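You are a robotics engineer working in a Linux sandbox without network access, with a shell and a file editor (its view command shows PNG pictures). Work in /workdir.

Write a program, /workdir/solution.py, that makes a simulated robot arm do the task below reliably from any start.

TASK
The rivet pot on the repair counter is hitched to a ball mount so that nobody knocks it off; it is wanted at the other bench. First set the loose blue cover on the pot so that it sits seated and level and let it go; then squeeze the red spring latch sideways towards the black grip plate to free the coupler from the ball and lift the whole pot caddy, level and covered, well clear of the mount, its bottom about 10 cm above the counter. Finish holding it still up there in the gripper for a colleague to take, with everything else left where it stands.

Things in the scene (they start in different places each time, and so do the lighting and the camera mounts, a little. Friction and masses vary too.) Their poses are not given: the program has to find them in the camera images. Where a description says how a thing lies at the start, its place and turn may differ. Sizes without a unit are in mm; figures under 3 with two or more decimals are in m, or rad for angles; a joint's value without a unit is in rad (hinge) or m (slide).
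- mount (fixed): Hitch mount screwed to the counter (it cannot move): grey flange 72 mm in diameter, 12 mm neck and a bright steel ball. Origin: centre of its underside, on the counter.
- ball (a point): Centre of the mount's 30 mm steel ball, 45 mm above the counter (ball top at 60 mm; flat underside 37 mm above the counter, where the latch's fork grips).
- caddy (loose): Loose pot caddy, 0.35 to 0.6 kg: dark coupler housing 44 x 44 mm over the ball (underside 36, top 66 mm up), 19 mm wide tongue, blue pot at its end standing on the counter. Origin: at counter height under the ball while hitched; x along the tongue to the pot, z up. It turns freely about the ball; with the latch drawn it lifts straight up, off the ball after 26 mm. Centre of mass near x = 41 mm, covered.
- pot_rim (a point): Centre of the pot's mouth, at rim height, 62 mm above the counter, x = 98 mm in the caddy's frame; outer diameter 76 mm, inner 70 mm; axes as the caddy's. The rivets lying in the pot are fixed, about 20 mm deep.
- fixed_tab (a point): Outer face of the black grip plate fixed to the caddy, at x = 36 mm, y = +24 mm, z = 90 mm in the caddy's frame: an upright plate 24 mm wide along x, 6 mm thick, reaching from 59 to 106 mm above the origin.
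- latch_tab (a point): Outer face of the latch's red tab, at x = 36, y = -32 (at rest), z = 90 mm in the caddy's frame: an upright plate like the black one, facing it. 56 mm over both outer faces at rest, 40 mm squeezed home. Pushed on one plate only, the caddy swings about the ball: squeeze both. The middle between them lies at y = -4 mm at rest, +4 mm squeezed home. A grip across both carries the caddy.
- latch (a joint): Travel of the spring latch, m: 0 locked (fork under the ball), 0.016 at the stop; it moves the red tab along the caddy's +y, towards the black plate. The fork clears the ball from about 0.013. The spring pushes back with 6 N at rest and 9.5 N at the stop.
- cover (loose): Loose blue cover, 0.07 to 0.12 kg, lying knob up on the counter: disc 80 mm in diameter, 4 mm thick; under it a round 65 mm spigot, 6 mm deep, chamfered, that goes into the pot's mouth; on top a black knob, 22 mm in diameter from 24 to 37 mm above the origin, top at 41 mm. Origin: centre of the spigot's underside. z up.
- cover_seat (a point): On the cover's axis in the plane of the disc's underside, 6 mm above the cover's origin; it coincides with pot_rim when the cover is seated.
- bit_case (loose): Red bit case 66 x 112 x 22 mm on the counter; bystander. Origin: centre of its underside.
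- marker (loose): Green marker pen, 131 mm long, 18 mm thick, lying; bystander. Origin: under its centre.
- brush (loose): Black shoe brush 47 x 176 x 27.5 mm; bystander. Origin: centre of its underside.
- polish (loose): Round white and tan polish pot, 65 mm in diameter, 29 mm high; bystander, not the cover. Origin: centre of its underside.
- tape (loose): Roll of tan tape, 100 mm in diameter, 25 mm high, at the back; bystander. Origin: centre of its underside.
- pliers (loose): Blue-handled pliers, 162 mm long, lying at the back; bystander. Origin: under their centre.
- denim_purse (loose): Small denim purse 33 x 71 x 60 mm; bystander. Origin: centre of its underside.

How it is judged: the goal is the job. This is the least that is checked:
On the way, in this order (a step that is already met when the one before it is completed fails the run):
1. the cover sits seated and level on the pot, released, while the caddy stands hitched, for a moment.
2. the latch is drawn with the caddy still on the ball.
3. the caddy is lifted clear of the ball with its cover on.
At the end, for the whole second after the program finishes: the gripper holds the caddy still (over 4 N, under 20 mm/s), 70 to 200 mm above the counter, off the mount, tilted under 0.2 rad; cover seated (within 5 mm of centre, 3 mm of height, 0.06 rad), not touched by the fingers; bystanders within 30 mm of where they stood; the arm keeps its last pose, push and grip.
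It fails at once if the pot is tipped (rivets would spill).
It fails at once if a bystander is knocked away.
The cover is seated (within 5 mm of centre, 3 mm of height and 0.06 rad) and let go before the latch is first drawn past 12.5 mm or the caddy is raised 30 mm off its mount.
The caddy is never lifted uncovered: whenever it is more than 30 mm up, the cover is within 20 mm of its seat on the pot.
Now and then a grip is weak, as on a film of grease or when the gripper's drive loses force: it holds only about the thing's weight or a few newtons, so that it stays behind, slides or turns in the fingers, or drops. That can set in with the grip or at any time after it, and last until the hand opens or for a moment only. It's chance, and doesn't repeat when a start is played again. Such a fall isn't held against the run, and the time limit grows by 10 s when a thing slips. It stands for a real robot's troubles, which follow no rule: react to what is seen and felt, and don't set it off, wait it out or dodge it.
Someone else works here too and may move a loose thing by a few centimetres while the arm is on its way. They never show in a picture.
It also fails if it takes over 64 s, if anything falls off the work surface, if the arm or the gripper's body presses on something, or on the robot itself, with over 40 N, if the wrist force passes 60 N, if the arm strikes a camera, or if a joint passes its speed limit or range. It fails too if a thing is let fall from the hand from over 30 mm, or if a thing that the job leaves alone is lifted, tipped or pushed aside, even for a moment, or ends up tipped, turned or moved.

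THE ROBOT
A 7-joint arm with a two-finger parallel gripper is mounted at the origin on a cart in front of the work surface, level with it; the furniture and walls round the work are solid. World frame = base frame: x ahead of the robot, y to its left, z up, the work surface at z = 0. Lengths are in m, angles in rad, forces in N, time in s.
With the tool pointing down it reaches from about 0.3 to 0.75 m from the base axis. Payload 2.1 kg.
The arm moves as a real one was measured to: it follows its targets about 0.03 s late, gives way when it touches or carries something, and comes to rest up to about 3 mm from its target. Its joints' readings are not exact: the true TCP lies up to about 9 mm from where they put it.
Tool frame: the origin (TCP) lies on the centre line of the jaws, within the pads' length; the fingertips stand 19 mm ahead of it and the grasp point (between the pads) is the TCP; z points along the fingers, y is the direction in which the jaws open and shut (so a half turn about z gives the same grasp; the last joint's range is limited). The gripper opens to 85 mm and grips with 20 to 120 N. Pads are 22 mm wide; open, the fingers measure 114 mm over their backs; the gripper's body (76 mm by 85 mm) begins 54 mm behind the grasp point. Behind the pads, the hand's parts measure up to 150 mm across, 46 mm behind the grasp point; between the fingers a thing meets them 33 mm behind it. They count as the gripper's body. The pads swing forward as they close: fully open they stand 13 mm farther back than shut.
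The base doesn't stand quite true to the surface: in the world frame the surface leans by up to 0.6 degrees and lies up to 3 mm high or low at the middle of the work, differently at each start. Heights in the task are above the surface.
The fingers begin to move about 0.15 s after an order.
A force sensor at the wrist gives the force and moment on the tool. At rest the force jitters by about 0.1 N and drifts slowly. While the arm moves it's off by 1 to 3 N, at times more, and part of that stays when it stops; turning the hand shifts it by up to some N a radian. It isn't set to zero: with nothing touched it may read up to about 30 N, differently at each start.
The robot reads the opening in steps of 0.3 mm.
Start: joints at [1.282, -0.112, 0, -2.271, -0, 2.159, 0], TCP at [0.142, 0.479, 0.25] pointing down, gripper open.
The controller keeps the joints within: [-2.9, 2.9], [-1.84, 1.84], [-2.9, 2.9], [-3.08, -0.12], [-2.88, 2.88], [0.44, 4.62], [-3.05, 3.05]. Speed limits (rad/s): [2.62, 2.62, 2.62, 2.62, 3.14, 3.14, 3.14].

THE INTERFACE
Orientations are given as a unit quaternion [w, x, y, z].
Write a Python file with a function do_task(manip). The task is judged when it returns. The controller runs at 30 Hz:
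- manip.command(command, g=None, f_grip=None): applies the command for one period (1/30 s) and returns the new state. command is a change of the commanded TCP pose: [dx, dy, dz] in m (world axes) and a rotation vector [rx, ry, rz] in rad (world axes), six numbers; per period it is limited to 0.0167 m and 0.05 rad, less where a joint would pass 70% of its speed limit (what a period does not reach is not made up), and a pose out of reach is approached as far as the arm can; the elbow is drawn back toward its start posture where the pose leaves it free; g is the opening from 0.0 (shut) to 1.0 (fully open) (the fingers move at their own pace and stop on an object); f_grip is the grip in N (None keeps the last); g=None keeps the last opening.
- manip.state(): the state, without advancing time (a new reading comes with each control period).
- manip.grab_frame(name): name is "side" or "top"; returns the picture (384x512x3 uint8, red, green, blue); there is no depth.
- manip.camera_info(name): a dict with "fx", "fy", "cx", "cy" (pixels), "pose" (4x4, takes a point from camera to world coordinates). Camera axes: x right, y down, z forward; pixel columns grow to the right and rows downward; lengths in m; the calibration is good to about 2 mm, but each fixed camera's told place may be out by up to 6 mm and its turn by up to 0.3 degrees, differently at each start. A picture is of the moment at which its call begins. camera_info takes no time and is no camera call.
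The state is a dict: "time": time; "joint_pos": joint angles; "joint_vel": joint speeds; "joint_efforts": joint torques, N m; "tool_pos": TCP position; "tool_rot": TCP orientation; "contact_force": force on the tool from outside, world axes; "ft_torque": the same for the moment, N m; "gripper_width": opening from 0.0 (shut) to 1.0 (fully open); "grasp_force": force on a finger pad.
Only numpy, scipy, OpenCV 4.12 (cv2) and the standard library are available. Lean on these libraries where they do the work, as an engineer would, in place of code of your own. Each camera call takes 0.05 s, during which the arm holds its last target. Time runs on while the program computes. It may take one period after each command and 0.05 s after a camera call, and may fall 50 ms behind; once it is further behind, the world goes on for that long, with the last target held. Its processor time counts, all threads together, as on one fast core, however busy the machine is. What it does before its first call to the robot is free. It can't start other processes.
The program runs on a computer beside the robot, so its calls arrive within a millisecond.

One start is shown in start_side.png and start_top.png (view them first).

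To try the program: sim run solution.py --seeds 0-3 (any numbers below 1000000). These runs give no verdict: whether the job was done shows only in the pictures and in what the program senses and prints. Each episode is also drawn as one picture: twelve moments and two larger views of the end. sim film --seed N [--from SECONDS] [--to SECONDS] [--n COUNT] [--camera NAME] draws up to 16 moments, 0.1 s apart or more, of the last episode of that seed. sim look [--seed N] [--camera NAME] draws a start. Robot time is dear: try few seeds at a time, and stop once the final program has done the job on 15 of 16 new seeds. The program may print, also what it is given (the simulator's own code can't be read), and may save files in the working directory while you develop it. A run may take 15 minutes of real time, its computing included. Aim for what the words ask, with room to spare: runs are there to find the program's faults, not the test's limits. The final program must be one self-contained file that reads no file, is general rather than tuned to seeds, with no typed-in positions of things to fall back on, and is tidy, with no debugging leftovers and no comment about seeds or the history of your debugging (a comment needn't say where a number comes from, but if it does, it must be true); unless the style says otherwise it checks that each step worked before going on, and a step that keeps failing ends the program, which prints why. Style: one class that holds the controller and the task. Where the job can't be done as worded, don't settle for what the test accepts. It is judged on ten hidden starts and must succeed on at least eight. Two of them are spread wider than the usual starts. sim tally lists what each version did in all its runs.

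View /workdir/start_side.png

View /workdir/start_top.png

```bash
cd /workdir; ls -la; sim --help; sim run --help; sim look --help; sim film --help; python3 -c "import cv2,scipy,numpy;print(cv2.__version__,scipy.__version__,numpy.__version__)"; nproc
```

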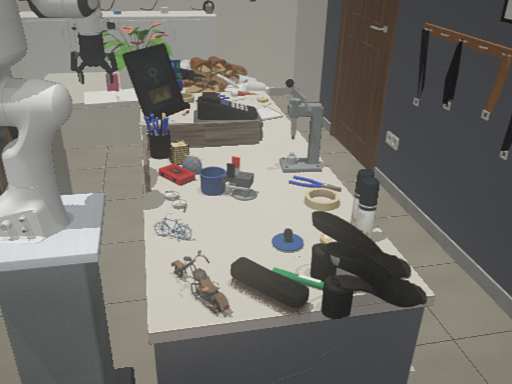

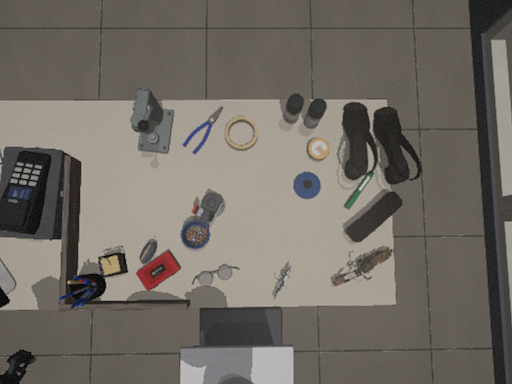

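```text
total 588
drwxr-xr-x  3 agent agent   4096 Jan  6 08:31 .
drwxr-xr-x 23 root  root    4096 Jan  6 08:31 ..
drwxr-xr-x  2 agent agent   4096 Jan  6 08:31 pics
-rw-r--r--  1 agent agent 279560 Jan  1  1970 start_side.png
-rw-r--r--  1 agent agent 306797 Jan  1  1970 start_top.png
usage: sim [-h] {run,look,film,tally} ...

positional arguments:
  {run,look,film,tally}

options:
  -h, --help            show this help message and exit
usage: sim run [-h] [--seeds SEEDS] [--film] program

positional arguments:
  program

options:
  -h, --help     show this help message and exit
  --seeds SEEDS
  --film
usage: sim look [-h] [--seed SEED] [--camera CAMERA]

options:
  -h, --help       show this help message and exit
  --seed SEED
  --camera CAMERA
usage: sim film [-h] [--seed SEED] [--from START] [--to STOP] [--n N]
                [--camera CAMERA]

options:
  -h, --help       show this help message and exit
  --seed SEED
  --from START
  --to STOP
  --n N
  --camera CAMERA
4.12.0 1.16.1 2.3.5
4
```

```bash
cd /workdir; mkdir -p dev; cat > dev/grab.py <<'E'
import numpy as np, cv2, pickle, time, os
def do_task(manip):
    s=manip.state()
    print(s)
    d={}
    for n in ("side","top"):
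        d[n]=[manip.grab_frame(n) for i in range(3)]
        d[n+'_info']=manip.camera_info(n)
        print(n,d[n+'_info'])
    d['state']=s
    pickle.dump(d,open('/workdir/dev/start_%d.pkl'%int(time.time()*1000),'wb'))
E
time sim run dev/grab.py --seeds 0-1; ls dev pics; time sim look --seed 2; sim tally
```

```text
seed 0: ran (1.6 s)
  peaks (forces smoothed over 0.04 s; joint_speed as a share of its limit): {'wrist_N': 0.04, 'joint_speed': 0.0}
  printed:
    {'time': 0.0, 'joint_pos': array([ 1.28198342e+00, -1.12627560e-01,  3.18109183e-05, -2.27308601e+00,
           -2.91620500e-05,  2.15851150e+00,  3.12716453e-05]), 'joint_vel': array([-6.95361917e-04, -7.49121961e-04, -6.96142839e-04, -4.74334763e-05,
            3.02674286e-04,  1.41290659e-03, -3.68604516e-04]), 'joint_efforts': array([ -0.05618885, -27.34093496,  -0.15676988,  23.67421241,
             0.66082726,   2.71214897,  -0.06732116]), 'tool_pos': array([0.1421075 , 0.47831954, 0.2497325 ]), 'tool_rot': array([ 5.93307241e-04,  8.01497798e-01,  5.97996933e-01, -7.71906450e-04]), 'contact_force': array([  7.09682504,  13.72292365, -22.99117988]), 'ft_torque': array([ 0.35255276, -0.43656356, -0.15450747]), 'grasp_force': 0.0, 'gripper_width': 0.9993442622950818}
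    side {'fx': 492.6097063696443, 'fy': 492.6097063696443, 'cx': 255.0096594131112, 'cy': 191.5411933539032, 'pose': array([[ 0.96842563, -0.12584576,  0.21520838,  0.28510059],
           [-0.24824379, -0.40730009,  0.87890936, -1.20675429],
           [-0.02295262, -0.90458249, -0.42568027,  0.64297813],
           [ 0.        ,  0.        ,  0.        ,  1.        ]])}
    top {'fx': 478.671645894902, 'fy': 478.671645894902, 'cx': 257.96225034366404, 'cy': 188.07624138942637, 'pose': array([[ 0.00265334, -0.99309894,  0.11724955,  0.43049195],
           [-0.99998983, -0.00220751,  0.00393211, -0.0358802 ],
           [-0.00364614, -0.11725879, -0.9930947 ,  1.38987575],
           [ 0.        ,  0.        ,  0.        ,  1.        ]])}
seed 1: ran (1.6 s)
  peaks (forces smoothed over 0.04 s; joint_speed as a share of its limit): {'wrist_N': 0.03, 'joint_speed': 0.0}
  printed:
    {'time': 0.0, 'joint_pos': array([ 1.28200369e+00, -1.12604281e-01,  3.80165230e-06, -2.27310124e+00,
           -2.42242923e-05,  2.15856139e+00, -8.38369252e-06]), 'joint_vel': array([-6.41535244e-04,  8.82801715e-05,  8.94427118e-04,  1.00837265e-03,
            3.85768339e-04,  7.16136431e-04,  9.87139104e-05]), 'joint_efforts': array([ -0.2245494 , -27.12285235,  -0.33941864,  23.75530644,
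             0.6697824 ,   2.73227162,  -0.06767464]), 'tool_pos': array([0.14211147, 0.4783235 , 0.24971836]), 'tool_rot': array([ 5.86975756e-04,  8.01489024e-01,  5.98008702e-01, -7.69525020e-04]), 'contact_force': array([  2.06645329, -13.02340982,  -5.92699332]), 'ft_torque': array([-0.14648633,  0.0307535 , -0.1424053 ]), 'grasp_force': 0.0, 'gripper_width': 0.9993442622950818}
    side {'fx': 492.6097063696443, 'fy': 492.6097063696443, 'cx': 255.0096594131112, 'cy': 191.5411933539032, 'pose': array([[ 0.97227711, -0.12346633,  0.19857817,  0.30813439],
           [-0.23313991, -0.44658446,  0.86383338, -1.19779785],
           [-0.01797242, -0.88618191, -0.46298878,  0.67262873],
           [ 0.        ,  0.        ,  0.        ,  1.        ]])}
    top {'fx': 478.671645894902, 'fy': 478.671645894902, 'cx': 257.96225034366404, 'cy': 188.07624138942637, 'pose': array([[-0.01919503, -0.99622244,  0.08469002,  0.44147987],
           [-0.99980039,  0.01865616, -0.00714972, -0.03807759],
           [ 0.00554272, -0.08481035, -0.9963817 ,  1.38362556],
           [ 0.        ,  0.        ,  0.        ,  1.        ]])}
2 run
dev:
grab.py
start_1799224411377.pkl
start_1799224411621.pkl

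pics:
picture: /workdir/pics/look_1.png
version 1, dev/grab.py: 2 runs, on seeds 0-1; peak wrist force 0 N, highest fall 0 mm, largest shift of a thing to be left alone 0 mm
The program as it stands hasn't run.

real	0m26.119s
user	0m0.066s
sys	0m0.016s

real	0m6.693s
user	0m0.072s
sys	0m0.018s
```

View /workdir/pics/look_1.png

```bash
cd /workdir; cat > dev/v.py <<'E'
import pickle,glob,cv2,numpy as np
rows=[]
for f in sorted(glob.glob('dev/start_*.pkl')):
    d=pickle.load(open(f,'rb'))
    print(np.std(d['top'][0].astype(float)-d['top'][1]),np.std(d['side'][0].astype(float)-d['side'][1]))
    rows.append(np.hstack([cv2.resize(d['top'][0][110:290,140:380],None,fx=4,fy=4,interpolation=cv2.INTER_CUBIC),cv2.resize(d['side'][0][110:290,140:380],None,fx=4,fy=4,interpolation=cv2.INTER_CUBIC)]))
cv2.imwrite('dev/v.png',np.vstack(rows)[:,:,::-1])
E
python3 dev/v.py; ls pics
```

View /workdir/dev/v.png

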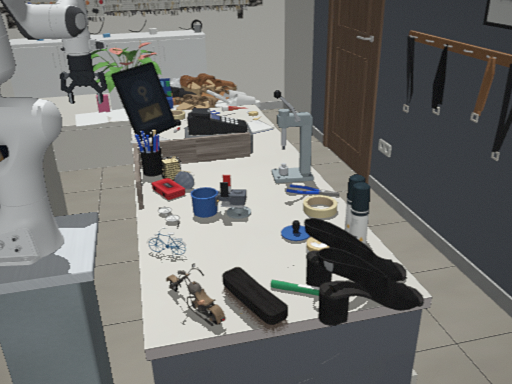

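```text
3.1954697819102202 1.8157587961173332
3.2675237910379797 1.7618128277483447
look_1.png
```

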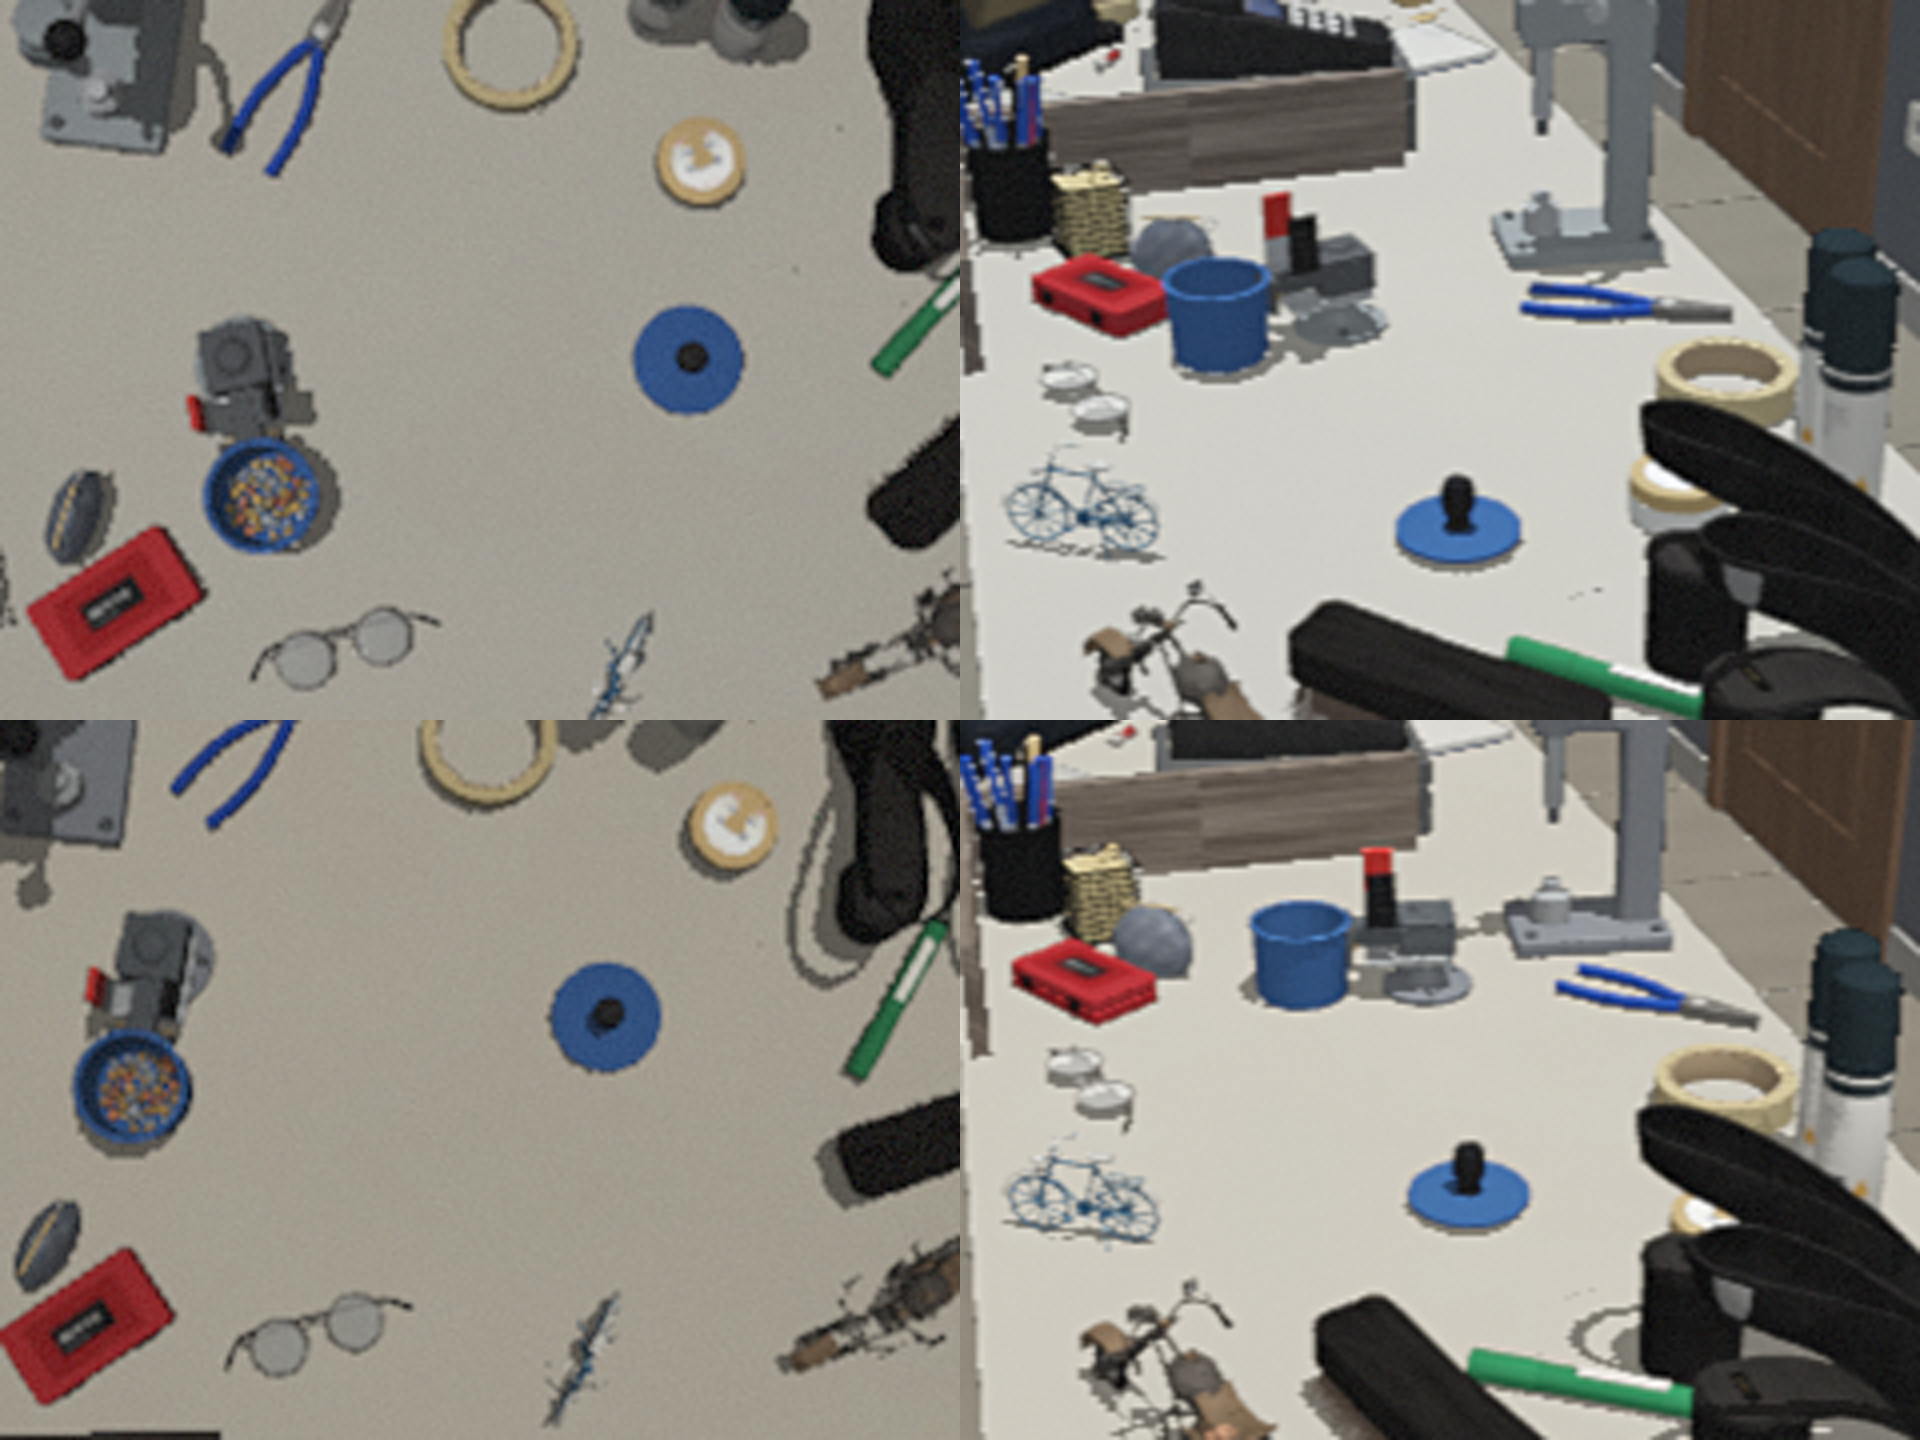

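```bash
cd /workdir; for s in 3 4 5 6 7 8 9 10 11 12 13 14; do sim look --seed $s --camera top; done; ls pics; python3 -c "
import cv2,numpy as np
ims=[cv2.imread('pics/look_%d.png'%i) for i in range(2,14)]
print(ims[0].shape)
ims=[cv2.resize(i[80:320,110:430],None,fx=1.5,fy=1.5,interpolation=cv2.INTER_CUBIC) for i in ims]
cv2.imwrite('dev/v.png',np.vstack([np.hstack(ims[i*4:i*4+4]) for i in range(3)]))"
```

View /workdir/dev/v.png

```text
picture: /workdir/pics/look_2.png
picture: /workdir/pics/look_3.png
picture: /workdir/pics/look_4.png
picture: /workdir/pics/look_5.png
picture: /workdir/pics/look_6.png
picture: /workdir/pics/look_7.png
picture: /workdir/pics/look_8.png
picture: /workdir/pics/look_9.png
picture: /workdir/pics/look_10.png
picture: /workdir/pics/look_11.png
picture: /workdir/pics/look_12.png
picture: /workdir/pics/look_13.png
look_1.png
look_10.png
look_11.png
look_12.png
look_13.png
look_2.png
look_3.png
look_4.png
look_5.png
look_6.png
look_7.png
look_8.png
look_9.png
(384, 512, 3)
```

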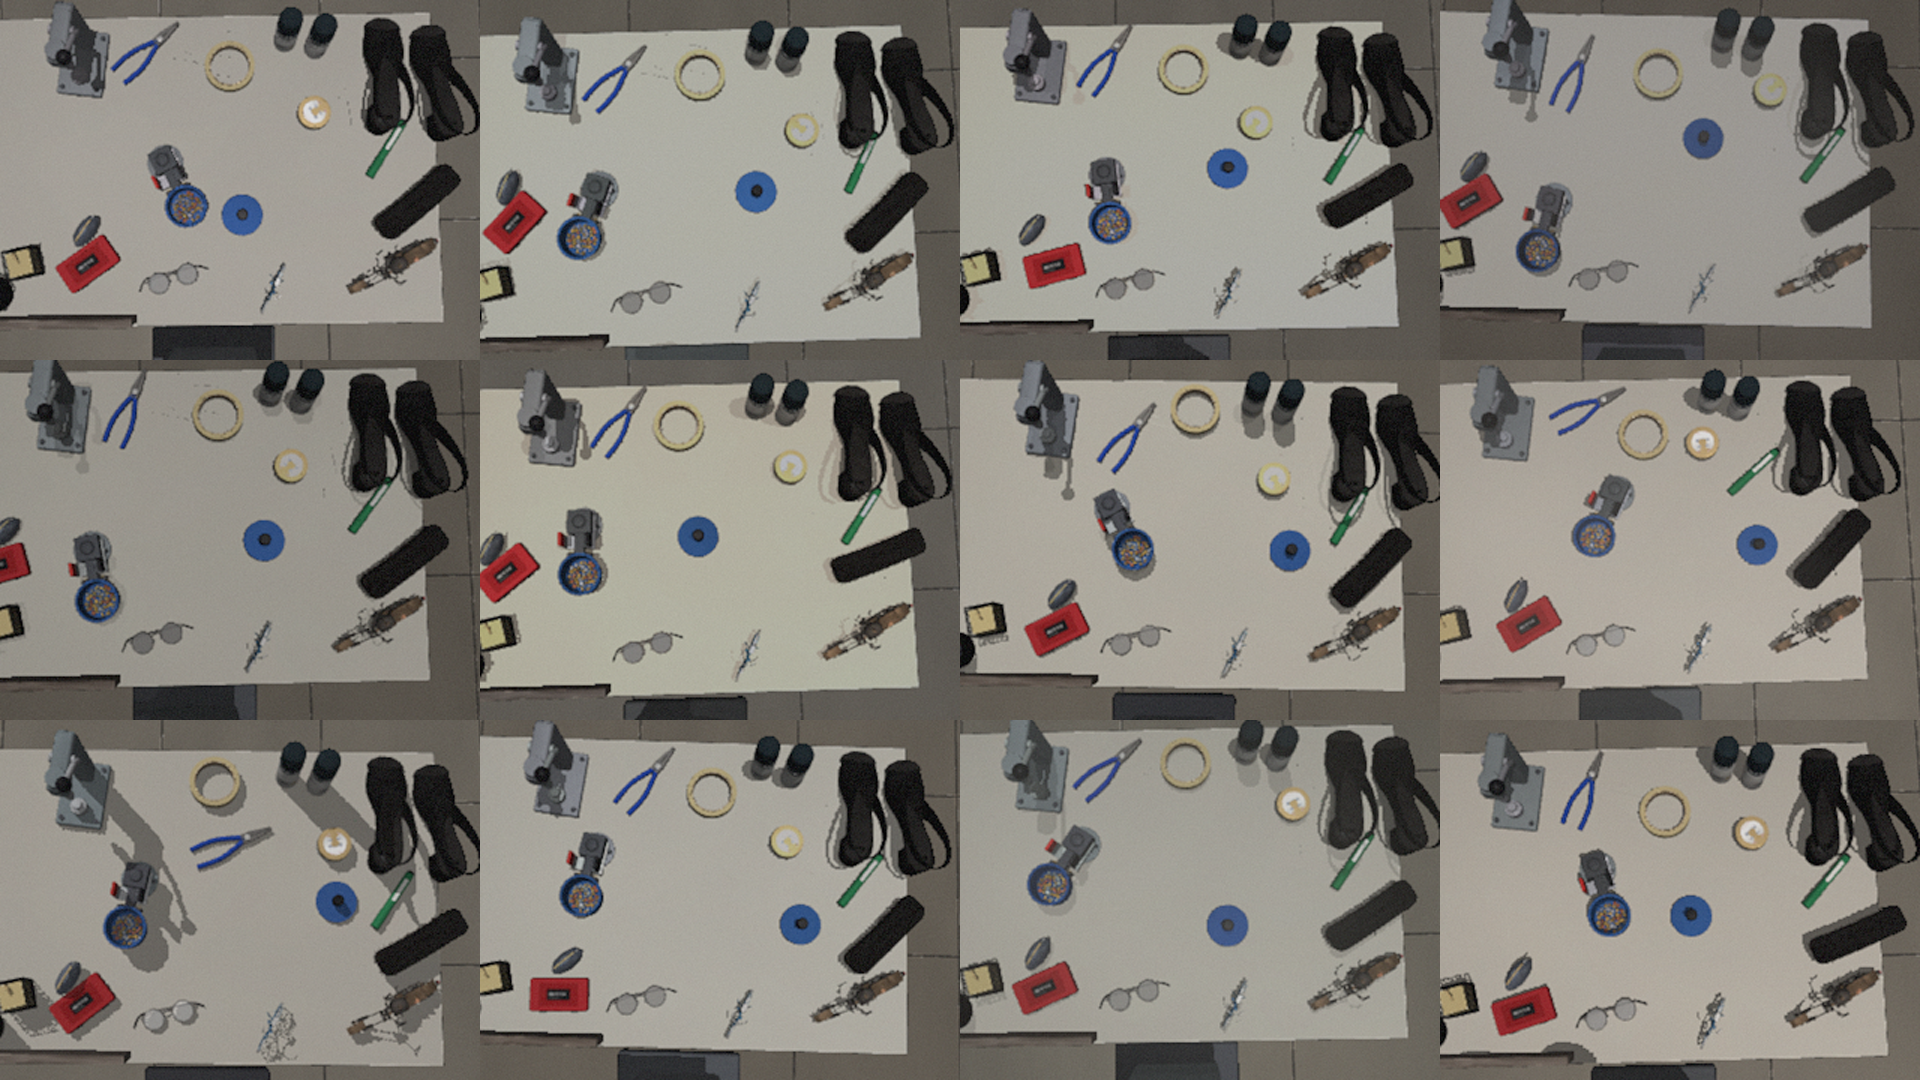

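```bash
cd /workdir; for s in 3 4 5 6 7 8 9 10 11 12 13 14; do sim look --seed $s --camera side >/dev/null; done; python3 -c "
import cv2,numpy as np
ims=[cv2.imread('pics/look_%d.png'%i) for i in range(14,26)]
ims=[cv2.resize(i[100:280,130:370],None,fx=2,fy=2,interpolation=cv2.INTER_CUBIC) for i in ims]
cv2.imwrite('dev/v.png',np.vstack([np.hstack(ims[i*4:i*4+4]) for i in range(3)]))"
```

View /workdir/dev/v.png

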